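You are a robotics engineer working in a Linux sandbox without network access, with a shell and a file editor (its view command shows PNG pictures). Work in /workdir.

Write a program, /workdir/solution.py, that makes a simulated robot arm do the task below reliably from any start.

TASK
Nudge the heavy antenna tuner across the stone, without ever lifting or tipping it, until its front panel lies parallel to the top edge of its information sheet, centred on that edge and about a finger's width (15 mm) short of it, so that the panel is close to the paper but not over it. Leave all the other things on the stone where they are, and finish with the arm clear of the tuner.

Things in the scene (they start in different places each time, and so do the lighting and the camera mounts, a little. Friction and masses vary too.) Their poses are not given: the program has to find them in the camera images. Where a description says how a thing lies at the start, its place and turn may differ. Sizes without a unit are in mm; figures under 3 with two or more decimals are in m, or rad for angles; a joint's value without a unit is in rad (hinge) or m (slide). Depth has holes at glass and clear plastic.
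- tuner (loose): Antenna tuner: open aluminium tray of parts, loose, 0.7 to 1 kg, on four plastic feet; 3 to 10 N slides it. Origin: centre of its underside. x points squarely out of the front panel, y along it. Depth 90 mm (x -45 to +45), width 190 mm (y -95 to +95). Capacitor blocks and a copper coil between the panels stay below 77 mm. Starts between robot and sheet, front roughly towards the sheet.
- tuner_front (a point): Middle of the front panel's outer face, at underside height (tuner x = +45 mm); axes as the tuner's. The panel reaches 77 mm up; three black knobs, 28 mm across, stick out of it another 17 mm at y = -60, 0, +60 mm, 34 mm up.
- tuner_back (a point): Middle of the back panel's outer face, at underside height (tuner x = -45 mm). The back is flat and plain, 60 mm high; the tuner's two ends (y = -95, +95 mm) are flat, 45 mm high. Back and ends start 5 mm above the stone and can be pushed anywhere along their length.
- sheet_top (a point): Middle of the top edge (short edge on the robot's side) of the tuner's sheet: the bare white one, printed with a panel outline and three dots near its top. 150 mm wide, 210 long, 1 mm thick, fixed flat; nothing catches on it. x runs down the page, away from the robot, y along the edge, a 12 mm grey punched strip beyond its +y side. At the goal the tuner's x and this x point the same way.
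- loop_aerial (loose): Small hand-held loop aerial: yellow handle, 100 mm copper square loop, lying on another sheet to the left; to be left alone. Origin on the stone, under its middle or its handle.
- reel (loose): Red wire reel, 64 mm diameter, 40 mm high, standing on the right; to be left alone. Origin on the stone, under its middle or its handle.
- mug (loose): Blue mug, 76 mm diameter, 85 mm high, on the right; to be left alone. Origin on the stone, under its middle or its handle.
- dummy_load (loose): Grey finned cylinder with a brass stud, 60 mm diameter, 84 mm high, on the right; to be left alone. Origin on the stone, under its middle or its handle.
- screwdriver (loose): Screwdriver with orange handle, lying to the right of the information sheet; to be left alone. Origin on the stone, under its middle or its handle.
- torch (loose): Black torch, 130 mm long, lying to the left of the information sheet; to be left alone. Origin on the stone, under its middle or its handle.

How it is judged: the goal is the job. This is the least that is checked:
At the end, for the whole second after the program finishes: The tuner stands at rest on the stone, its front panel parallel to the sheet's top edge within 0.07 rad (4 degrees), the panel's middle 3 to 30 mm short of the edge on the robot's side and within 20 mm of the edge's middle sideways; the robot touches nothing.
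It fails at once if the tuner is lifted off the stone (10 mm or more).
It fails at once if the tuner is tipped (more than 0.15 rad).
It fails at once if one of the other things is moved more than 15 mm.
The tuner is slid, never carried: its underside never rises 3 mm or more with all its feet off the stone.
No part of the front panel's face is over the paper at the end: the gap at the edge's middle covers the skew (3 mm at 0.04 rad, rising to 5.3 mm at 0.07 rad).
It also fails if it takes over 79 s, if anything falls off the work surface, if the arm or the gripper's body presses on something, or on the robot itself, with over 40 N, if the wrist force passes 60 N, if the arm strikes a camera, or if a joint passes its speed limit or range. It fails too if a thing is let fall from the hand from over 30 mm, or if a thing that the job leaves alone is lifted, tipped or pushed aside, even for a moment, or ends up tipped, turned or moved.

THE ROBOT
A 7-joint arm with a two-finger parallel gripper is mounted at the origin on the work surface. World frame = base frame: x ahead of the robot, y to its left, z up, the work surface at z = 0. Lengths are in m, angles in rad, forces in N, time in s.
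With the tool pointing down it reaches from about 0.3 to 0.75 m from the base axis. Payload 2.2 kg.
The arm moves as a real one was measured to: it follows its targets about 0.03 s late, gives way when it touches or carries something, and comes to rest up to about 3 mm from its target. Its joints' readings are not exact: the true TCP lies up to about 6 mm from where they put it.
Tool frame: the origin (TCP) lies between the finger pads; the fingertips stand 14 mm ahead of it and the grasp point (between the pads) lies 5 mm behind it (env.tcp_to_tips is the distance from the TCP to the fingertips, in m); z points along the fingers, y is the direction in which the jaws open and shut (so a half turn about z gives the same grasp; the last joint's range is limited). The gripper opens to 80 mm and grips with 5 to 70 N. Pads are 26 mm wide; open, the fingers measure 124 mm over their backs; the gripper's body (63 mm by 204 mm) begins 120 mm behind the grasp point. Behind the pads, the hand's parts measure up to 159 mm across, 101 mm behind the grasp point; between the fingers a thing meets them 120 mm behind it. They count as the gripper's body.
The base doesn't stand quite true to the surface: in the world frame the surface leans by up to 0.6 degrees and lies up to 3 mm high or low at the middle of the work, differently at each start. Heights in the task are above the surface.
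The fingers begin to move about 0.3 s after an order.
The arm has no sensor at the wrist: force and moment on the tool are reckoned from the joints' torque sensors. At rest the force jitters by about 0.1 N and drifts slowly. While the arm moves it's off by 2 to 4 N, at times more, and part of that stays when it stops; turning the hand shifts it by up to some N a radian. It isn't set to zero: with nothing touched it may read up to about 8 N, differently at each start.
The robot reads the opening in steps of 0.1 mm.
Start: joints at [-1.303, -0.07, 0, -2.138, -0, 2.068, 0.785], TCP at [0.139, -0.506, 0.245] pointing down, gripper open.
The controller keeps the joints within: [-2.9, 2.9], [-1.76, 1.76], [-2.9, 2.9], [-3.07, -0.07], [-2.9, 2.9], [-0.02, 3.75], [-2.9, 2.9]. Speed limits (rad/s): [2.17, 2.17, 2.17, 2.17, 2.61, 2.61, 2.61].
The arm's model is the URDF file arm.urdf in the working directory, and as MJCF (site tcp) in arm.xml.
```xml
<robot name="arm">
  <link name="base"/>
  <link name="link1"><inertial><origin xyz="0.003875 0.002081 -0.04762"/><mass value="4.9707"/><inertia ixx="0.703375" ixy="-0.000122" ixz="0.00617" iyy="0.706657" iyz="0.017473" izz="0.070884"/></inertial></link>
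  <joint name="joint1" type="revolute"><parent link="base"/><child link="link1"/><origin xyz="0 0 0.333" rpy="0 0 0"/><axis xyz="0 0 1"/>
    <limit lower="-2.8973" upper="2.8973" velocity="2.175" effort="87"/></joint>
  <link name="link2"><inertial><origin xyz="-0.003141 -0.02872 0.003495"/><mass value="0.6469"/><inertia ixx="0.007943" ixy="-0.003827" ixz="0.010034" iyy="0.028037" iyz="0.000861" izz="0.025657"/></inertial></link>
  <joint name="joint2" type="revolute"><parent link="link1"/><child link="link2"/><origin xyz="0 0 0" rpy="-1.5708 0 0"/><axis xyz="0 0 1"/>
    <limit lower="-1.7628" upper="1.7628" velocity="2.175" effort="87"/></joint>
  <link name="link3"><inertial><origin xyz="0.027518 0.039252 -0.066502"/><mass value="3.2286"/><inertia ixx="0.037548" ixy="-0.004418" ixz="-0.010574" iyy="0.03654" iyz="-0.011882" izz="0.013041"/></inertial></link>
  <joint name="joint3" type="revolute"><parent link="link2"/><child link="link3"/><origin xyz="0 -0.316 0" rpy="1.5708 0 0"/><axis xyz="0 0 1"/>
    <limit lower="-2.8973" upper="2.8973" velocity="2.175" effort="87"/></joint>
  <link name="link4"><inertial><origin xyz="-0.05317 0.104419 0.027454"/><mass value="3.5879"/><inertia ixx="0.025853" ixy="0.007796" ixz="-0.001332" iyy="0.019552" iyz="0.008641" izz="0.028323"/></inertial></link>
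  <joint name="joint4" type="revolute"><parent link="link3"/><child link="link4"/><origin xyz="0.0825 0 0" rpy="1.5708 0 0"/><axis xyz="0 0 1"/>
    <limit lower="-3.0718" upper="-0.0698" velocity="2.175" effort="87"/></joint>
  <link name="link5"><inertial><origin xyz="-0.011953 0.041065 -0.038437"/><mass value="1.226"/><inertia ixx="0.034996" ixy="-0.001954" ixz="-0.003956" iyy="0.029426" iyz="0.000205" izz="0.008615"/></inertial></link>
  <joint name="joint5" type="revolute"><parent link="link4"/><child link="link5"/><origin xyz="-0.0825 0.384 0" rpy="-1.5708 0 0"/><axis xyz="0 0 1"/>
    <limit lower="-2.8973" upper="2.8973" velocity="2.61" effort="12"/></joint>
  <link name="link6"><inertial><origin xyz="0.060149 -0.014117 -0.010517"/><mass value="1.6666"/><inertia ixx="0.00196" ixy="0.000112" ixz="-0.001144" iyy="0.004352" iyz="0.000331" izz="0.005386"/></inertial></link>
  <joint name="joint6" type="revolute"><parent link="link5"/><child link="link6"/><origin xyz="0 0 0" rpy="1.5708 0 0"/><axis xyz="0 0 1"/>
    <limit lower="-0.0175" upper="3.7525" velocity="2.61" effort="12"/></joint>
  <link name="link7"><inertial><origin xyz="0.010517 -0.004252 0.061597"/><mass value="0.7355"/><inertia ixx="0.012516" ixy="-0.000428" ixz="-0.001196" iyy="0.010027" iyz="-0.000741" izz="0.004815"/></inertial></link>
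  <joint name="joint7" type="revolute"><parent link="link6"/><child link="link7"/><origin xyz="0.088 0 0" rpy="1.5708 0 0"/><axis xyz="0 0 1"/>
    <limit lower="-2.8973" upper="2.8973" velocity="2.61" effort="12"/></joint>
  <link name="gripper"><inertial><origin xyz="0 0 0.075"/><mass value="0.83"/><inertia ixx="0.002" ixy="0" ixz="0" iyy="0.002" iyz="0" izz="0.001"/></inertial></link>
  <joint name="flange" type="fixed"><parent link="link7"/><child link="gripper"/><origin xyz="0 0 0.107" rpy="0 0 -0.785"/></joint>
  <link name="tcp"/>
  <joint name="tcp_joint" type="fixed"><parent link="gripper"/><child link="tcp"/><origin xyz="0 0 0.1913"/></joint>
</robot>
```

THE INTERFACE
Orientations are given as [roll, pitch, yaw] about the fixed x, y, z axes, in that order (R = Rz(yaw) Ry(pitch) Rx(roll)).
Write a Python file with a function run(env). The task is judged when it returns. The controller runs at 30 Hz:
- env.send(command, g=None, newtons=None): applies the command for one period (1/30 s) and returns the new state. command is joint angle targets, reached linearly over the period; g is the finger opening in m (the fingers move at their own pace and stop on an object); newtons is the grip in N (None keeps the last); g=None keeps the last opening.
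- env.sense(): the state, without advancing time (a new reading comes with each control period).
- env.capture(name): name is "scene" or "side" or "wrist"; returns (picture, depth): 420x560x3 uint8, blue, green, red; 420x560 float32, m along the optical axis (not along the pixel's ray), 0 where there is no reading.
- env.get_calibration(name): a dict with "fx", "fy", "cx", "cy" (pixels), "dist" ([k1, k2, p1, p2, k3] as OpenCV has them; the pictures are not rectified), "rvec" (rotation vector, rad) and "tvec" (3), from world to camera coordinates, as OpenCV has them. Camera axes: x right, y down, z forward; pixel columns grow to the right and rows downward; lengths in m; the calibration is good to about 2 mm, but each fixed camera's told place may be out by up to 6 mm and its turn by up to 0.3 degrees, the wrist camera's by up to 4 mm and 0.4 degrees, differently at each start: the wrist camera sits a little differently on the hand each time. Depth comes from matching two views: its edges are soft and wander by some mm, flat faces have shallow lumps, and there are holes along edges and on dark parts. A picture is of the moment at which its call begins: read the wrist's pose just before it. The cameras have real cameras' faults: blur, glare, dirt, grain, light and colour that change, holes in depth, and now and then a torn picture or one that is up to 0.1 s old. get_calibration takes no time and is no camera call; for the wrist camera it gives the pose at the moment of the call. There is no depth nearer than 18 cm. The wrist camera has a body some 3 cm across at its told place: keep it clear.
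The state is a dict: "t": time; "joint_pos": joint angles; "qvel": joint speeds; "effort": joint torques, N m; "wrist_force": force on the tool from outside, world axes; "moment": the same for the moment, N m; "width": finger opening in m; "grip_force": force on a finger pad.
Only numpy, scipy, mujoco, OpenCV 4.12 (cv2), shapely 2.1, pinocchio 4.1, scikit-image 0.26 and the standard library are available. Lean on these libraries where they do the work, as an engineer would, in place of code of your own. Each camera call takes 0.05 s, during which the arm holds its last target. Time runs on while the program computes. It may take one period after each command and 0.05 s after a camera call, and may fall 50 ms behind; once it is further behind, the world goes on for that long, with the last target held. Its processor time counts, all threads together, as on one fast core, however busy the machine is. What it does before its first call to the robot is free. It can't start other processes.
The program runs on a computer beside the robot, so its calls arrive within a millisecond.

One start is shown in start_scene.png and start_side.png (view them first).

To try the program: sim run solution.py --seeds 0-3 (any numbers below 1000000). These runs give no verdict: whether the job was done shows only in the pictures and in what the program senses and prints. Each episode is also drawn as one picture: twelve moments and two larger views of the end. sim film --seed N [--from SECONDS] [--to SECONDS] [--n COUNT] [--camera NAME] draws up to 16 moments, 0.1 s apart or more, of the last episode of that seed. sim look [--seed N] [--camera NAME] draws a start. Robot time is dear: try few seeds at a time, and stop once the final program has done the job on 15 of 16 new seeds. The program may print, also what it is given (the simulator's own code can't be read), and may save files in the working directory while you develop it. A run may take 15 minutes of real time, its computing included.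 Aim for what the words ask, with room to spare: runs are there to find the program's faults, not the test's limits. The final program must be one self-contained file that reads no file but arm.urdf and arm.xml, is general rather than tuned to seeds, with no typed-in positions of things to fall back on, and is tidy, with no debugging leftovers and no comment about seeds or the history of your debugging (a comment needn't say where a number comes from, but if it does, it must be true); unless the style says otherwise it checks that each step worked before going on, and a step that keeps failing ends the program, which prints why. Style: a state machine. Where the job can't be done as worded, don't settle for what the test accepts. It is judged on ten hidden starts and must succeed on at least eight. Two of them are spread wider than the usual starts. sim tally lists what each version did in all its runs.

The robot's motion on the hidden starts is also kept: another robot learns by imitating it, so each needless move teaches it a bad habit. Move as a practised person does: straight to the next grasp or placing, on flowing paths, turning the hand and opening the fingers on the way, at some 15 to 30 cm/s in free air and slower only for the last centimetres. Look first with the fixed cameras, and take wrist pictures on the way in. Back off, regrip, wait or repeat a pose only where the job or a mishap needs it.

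View /workdir/start_scene.png

View /workdir/start_side.png

```bash
cd /workdir; ls -la; cat arm.xml; sim --help; sim run --help; sim look --help; nproc
```

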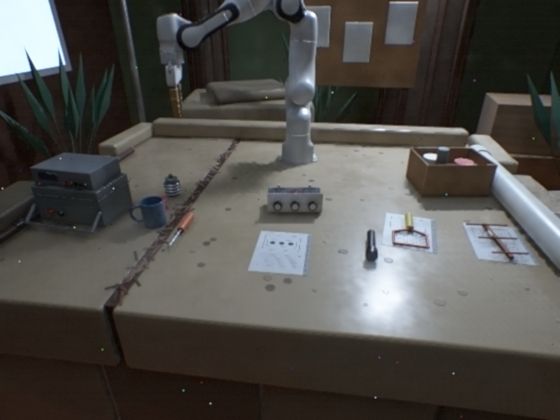

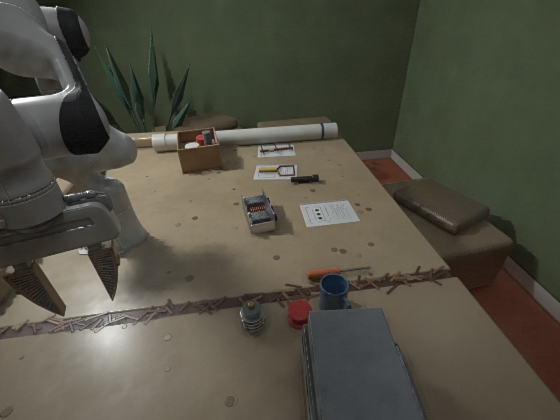

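```text
total 544
drwxr-xr-x  3 agent agent   4096 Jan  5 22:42 .
drwxr-xr-x 23 root  root    4096 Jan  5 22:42 ..
-rw-r--r--  1 agent agent   3568 Jan  1  1970 arm.urdf
-rw-r--r--  1 agent agent   2534 Jan  1  1970 arm.xml
drwxr-xr-x  2 agent agent   4096 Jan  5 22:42 pics
-rw-r--r--  1 agent agent 254865 Jan  1  1970 start_scene.png
-rw-r--r--  1 agent agent 276339 Jan  1  1970 start_side.png
<mujoco model="arm">
  <compiler angle="radian" eulerseq="XYZ"/>
  <worldbody>
    <body name="link1" pos="0 0 0.333" euler="0 0 0">
      <joint name="joint1" axis="0 0 1" range="-2.8973 2.8973" armature="0.152"/>
      <inertial pos="0.003875 0.002081 -0.04762" mass="4.9707" fullinertia="0.703375 0.706657 0.070884 -0.000122 0.00617 0.017473"/>
      <body name="link2" pos="0 0 0" euler="-1.5708 0 0">
        <joint name="joint2" axis="0 0 1" range="-1.7628 1.7628" armature="0.056"/>
        <inertial pos="-0.003141 -0.02872 0.003495" mass="0.6469" fullinertia="0.007943 0.028037 0.025657 -0.003827 0.010034 0.000861"/>
        <body name="link3" pos="0 -0.316 0" euler="1.5708 0 0">
          <joint name="joint3" axis="0 0 1" range="-2.8973 2.8973" armature="0.11"/>
          <inertial pos="0.027518 0.039252 -0.066502" mass="3.2286" fullinertia="0.037548 0.03654 0.013041 -0.004418 -0.010574 -0.011882"/>
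          <body name="link4" pos="0.0825 0 0" euler="1.5708 0 0">
            <joint name="joint4" axis="0 0 1" range="-3.0718 -0.0698" armature="0.195"/>
            <inertial pos="-0.05317 0.104419 0.027454" mass="3.5879" fullinertia="0.025853 0.019552 0.028323 0.007796 -0.001332 0.008641"/>
            <body name="link5" pos="-0.0825 0.384 0" euler="-1.5708 0 0">
              <joint name="joint5" axis="0 0 1" range="-2.8973 2.8973" armature="0.11"/>
              <inertial pos="-0.011953 0.041065 -0.038437" mass="1.226" fullinertia="0.034996 0.029426 0.008615 -0.001954 -0.003956 0.000205"/>
              <body name="link6" pos="0 0 0" euler="1.5708 0 0">
                <joint name="joint6" axis="0 0 1" range="-0.0175 3.7525" armature="0.115"/>
                <inertial pos="0.060149 -0.014117 -0.010517" mass="1.6666" fullinertia="0.00196 0.004352 0.005386 0.000112 -0.001144 0.000331"/>
                <body name="link7" pos="0.088 0 0" euler="1.5708 0 0">
                  <joint name="joint7" axis="0 0 1" range="-2.8973 2.8973" armature="0.0372"/>
                  <inertial pos="0.010517 -0.004252 0.061597" mass="0.7355" fullinertia="0.012516 0.010027 0.004815 -0.000428 -0.001196 -0.000741"/>
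                  <body name="gripper" pos="0 0 0.107" euler="0 0 -0.785">
                    <inertial pos="0 0 0.075" mass="0.83" diaginertia="0.002 0.002 0.001"/>
                    <site name="tcp" pos="0 0 0.1913"/>
                  </body>
                </body>
              </body>
            </body>
          </body>
        </body>
      </body>
    </body>
  </worldbody>
</mujoco>usage: sim [-h] {run,look,film,tally} ...

positional arguments:
  {run,look,film,tally}

options:
  -h, --help            show this help message and exit
usage: sim run [-h] [--seeds SEEDS] [--film] program

positional arguments:
  program

options:
  -h, --help     show this help message and exit
  --seeds SEEDS
  --film
usage: sim look [-h] [--seed SEED] [--camera CAMERA]

options:
  -h, --help       show this help message and exit
  --seed SEED
  --camera CAMERA
4
```

```bash
cd /workdir; mkdir -p data; cat > probe.py <<'E'
import numpy as np, mujoco, pickle, cv2, time, os
from scipy.spatial.transform import Rotation as Ro
m=mujoco.MjModel.from_xml_path('arm.xml'); d=mujoco.MjData(m)
def fk(q):
    d.qpos[:]=q; mujoco.mj_kinematics(m,d); mujoco.mj_comPos(m,d)
    return d.site_xpos[0].copy(), d.site_xmat[0].reshape(3,3).copy()
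def ik(p,R,q):
    q=q.copy()
    for i in range(100):
        a,B=fk(q); e=np.r_[p-a,Ro.from_matrix(R@B.T).as_rotvec()]
        J=np.zeros((6,7)); mujoco.mj_jacSite(m,d,J[:3],J[3:],0)
        J[:,2]=0
        q+=0.5*J.T@np.linalg.solve(J@J.T+1e-4*np.eye(6),e)
    return q
def run(env):
    out={}
    def cap(k,n):
        s=env.sense(); c=env.get_calibration(n); im,de=env.capture(n); out[k]=(im,de,c,s)
    for n in ['scene','side','wrist']: cap(n,n)
    s=env.sense(); print(s); q=np.array(s['joint_pos']); p,R=fk(q); print(p,R)
    for n in ['scene','side','wrist']:
        c=out[n][2]; Rc=cv2.Rodrigues(np.array(c['rvec']))[0]; pc=-Rc.T@np.array(c['tvec']); print(n,c,pc)
    print('cam in tool',R.T@(pc-p),R.T@Rc.T)
    for k,(P,yaw) in enumerate([([.33,-.2,.25],-.3),([.36,0,.25],0)]):
        q2=ik(np.array(P),Ro.from_euler('xyz',[np.pi,0,yaw]).as_matrix(),q)
        for i in range(60):
            u=(i+1)/60; env.send(q+(q2-q)*(3*u*u-2*u**3),g=0.08 if k==0 else 0.05)
        q=q2
        for i in range(8): env.send(q)
        cap('w%d'%k,'wrist'); print(q)
    cap('scene2','scene');cap('side2','side')
    pickle.dump(out,open('data/p%d.pkl'%(int(abs(out['scene'][2]['tvec'][0])*1e7)),'wb'))
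E
sim run probe.py --seeds 0-2; ls data pics
```

```text
seed 0: ran (6.18 s)
  peaks (forces smoothed over 0.04 s; joint_speed as a share of its limit): {'wrist_N': 1.41, 'joint_speed': 0.26}
  printed:
    {'t': 0.15, 'joint_pos': array([-1.30302687e+00, -7.03555359e-02,  7.33400438e-06, -2.14018510e+00,
            1.77764410e-05,  2.06801369e+00,  7.84982113e-01]), 'qvel': array([ 0.0002207 ,  0.00155707, -0.00067349,  0.00140207,  0.00025711,
           -0.00012992, -0.00041532]), 'effort': array([ -1.200797  , -29.15369958,  -1.2858576 ,  25.03874991,
             0.25720906,   3.15919899,   0.1542331 ]), 'wrist_force': array([ 1.80212945,  1.40323532, -2.20519709]), 'moment': array([ 0.23264889, -0.21349138,  0.0746212 ]), 'grip_force': 0.0, 'width': 0.080496}
    [ 0.13870262 -0.50550869  0.24422371] [[ 2.64597241e-01 -9.64358901e-01 -4.58822096e-04]
     [-9.64357300e-01 -2.64597638e-01  1.75709358e-03]
     [-1.81587207e-03 -2.24536741e-05 -9.99998351e-01]]
    scene {'fx': 372.64500000000004, 'fy': 372.64500000000004, 'cx': 279.5, 'cy': 209.5, 'dist': array([-0.05,  0.06,  0.  ,  0.  ,  0.  ]), 'rvec': array([ 1.46071989,  1.6972832 , -0.99525744]), 'tvec': array([ 0.07074183, -0.24531172,  1.77110488])} [1.66687158 0.15854518 0.63118721]
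    side {'fx': 304.7566666666667, 'fy': 304.7566666666667, 'cx': 287.935, 'cy': 209.08583333333334, 'dist': array([0., 0., 0., 0., 0.]), 'rvec': array([ 2.1523774 , -0.12188292,  0.07462418]), 'tvec': array([-0.59121905,  0.06451597,  1.10328582])} [ 0.47989655 -0.94708338  0.66608877]
    wrist {'fx': 533.1374999999999, 'fy': 533.1374999999999, 'cx': 277.3125, 'cy': 218.6, 'dist': array([0.0073, 0.    , 0.    , 0.    , 0.    ]), 'rvec': array([-0.4119564 ,  3.04768049,  0.42932211]), 'tvec': array([-0.02295728,  0.46866929,  0.56725795])} [ 0.13856687 -0.59151969  0.41576822]
    cam in tool [ 0.08259791  0.02288536 -0.17169529] [[ 7.89388575e-04 -9.61620262e-01 -2.74382667e-01]
     [ 9.99999231e-01  1.02139803e-03 -7.02701375e-04]
     [ 9.55985797e-04 -2.74381901e-01  9.61620330e-01]]
    [-5.44880705e-01 -5.08230316e-01  7.33400438e-06 -2.55048330e+00
     -3.19776647e-06  2.04225298e+00  5.40130730e-01]
    [-1.79104232e-05 -5.98138485e-01  7.33400438e-06 -2.61776649e+00
     -2.15454768e-06  2.01962801e+00  7.84993222e-01]
seed 1: ran (6.18 s)
  peaks (forces smoothed over 0.04 s; joint_speed as a share of its limit): {'wrist_N': 1.4, 'joint_speed': 0.26}
  printed:
    {'t': 0.15, 'joint_pos': array([-1.30302056e+00, -7.03594757e-02, -7.15091190e-06, -2.14012576e+00,
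            3.50217036e-06,  2.06800990e+00,  7.84998989e-01]), 'qvel': array([-0.00085002, -0.00054652,  0.00036987, -0.00046537, -0.00017136,
            0.00011948, -0.00041201]), 'effort': array([  0.85332726, -28.61361735,   0.78808223,  23.36846532,
             0.61611501,   2.47040304,   0.06228297]), 'wrist_force': array([-0.3248883 , -2.84193485, -0.6148528 ]), 'moment': array([-0.02934934,  0.00524378, -0.02825969]), 'grip_force': 0.0, 'width': 0.080496}
    [ 0.13870178 -0.50553332  0.24425299] [[ 2.64579705e-01 -9.64363714e-01 -4.54186596e-04]
     [-9.64362222e-01 -2.64580095e-01  1.69668452e-03]
     [-1.75638971e-03 -1.09078938e-05 -9.99998457e-01]]
    scene {'fx': 372.64500000000004, 'fy': 372.64500000000004, 'cx': 279.5, 'cy': 209.5, 'dist': array([-0.05,  0.06,  0.  ,  0.  ,  0.  ]), 'rvec': array([ 1.46309772,  1.65216923, -1.00493736]), 'tvec': array([ 0.04810792, -0.24263129,  1.76039002])} [1.67439024 0.14096241 0.58026224]
    side {'fx': 304.7566666666667, 'fy': 304.7566666666667, 'cx': 287.935, 'cy': 209.08583333333334, 'dist': array([0., 0., 0., 0., 0.]), 'rvec': array([ 2.16934742, -0.16613957,  0.04358653]), 'tvec': array([-0.58493997,  0.09260601,  1.10237779])} [ 0.48501213 -0.92865747  0.68434347]
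    wrist {'fx': 533.1374999999999, 'fy': 533.1374999999999, 'cx': 277.3125, 'cy': 218.6, 'dist': array([0.0073, 0.    , 0.    , 0.    , 0.    ]), 'rvec': array([-0.41195655,  3.04768141,  0.42932328]), 'tvec': array([-0.02295798,  0.46866996,  0.56725608])} [ 0.13856574 -0.59152035  0.41576589]
    cam in tool [ 0.0825854   0.02287978 -0.17165847] [[ 8.07397191e-04 -9.61603779e-01 -2.74440375e-01]
     [ 9.99999205e-01  1.04224817e-03 -7.09929194e-04]
     [ 9.68705576e-04 -2.74439584e-01  9.61603856e-01]]
    [-5.44864937e-01 -5.08230316e-01 -7.15091190e-06 -2.55048330e+00
     -1.11097244e-05  2.04225298e+00  5.40137437e-01]
    [-2.02249613e-06 -5.98138485e-01 -7.15091190e-06 -2.61776649e+00
     -1.12077563e-05  2.01962801e+00  7.85001068e-01]
seed 2: ran (6.18 s)
  peaks (forces smoothed over 0.04 s; joint_speed as a share of its limit): {'wrist_N': 1.4, 'joint_speed': 0.26}
  printed:
    {'t': 0.15, 'joint_pos': array([-1.30301791e+00, -7.03694745e-02, -1.72449903e-06, -2.14018401e+00,
           -4.84860905e-07,  2.06797827e+00,  7.84976286e-01]), 'qvel': array([ 0.00096284, -0.00096411,  0.00026708, -0.00239279, -0.0010574 ,
            0.00024903,  0.0009678 ]), 'effort': array([-7.87797198e-03, -2.90797528e+01, -8.81014628e-02,  2.47715457e+01,
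            3.99333143e-01,  2.91875631e+00,  7.42870588e-02]), 'wrist_force': array([-0.23823397,  0.12713865, -2.22456473]), 'moment': array([ 0.03245287, -0.17580488, -0.0049362 ]), 'grip_force': 0.0, 'width': 0.080496}
    [ 0.1386964  -0.50550118  0.24422843] [[ 2.64611177e-01 -9.64355067e-01 -4.79081821e-04]
     [-9.64353438e-01 -2.64611610e-01  1.77268207e-03]
     [-1.83626555e-03 -7.06728626e-06 -9.99998314e-01]]
    scene {'fx': 372.64500000000004, 'fy': 372.64500000000004, 'cx': 279.5, 'cy': 209.5, 'dist': array([-0.05,  0.06,  0.  ,  0.  ,  0.  ]), 'rvec': array([ 1.47514807,  1.69231881, -1.0244479 ]), 'tvec': array([ 0.09051333, -0.26099521,  1.78024305])} [1.68498367 0.16394776 0.61605816]
    side {'fx': 304.7566666666667, 'fy': 304.7566666666667, 'cx': 287.935, 'cy': 209.08583333333334, 'dist': array([0., 0., 0., 0., 0.]), 'rvec': array([ 2.18752266, -0.13670276,  0.08782564]), 'tvec': array([-0.60080952,  0.06238456,  1.10075203])} [ 0.47439188 -0.92996466  0.69759373]
    wrist {'fx': 533.1374999999999, 'fy': 533.1374999999999, 'cx': 277.3125, 'cy': 218.6, 'dist': array([0.0073, 0.    , 0.    , 0.    , 0.    ]), 'rvec': array([-0.41195619,  3.04768014,  0.42932215]), 'tvec': array([-0.0229578 ,  0.468673  ,  0.56725403])} [ 0.13856716 -0.59152222  0.41576336]
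    cam in tool [ 0.08260551  0.02288559 -0.17168707] [[ 7.74894860e-04 -9.61625842e-01 -2.74363151e-01]
     [ 9.99999228e-01  1.01156926e-03 -7.21149598e-04]
     [ 9.71013418e-04 -2.74362380e-01  9.61625884e-01]]
    [-5.44870844e-01 -5.08230316e-01 -1.72449903e-06 -2.55048330e+00
     -8.14570655e-06  2.04225298e+00  5.40134924e-01]
    [-7.97451203e-06 -5.98138485e-01 -1.72449903e-06 -2.61776649e+00
     -7.81619732e-06  2.01962801e+00  7.84998129e-01]
seed 0 drawn, picture: /workdir/pics/film_3_0.png
seed 1 drawn, picture: /workdir/pics/film_3_1.png
seed 2 drawn, picture: /workdir/pics/film_3_2.png
3 run
data:
p481079.pkl
p707418.pkl
p905133.pkl

pics:
film_3_0.png
film_3_1.png
film_3_2.png
```

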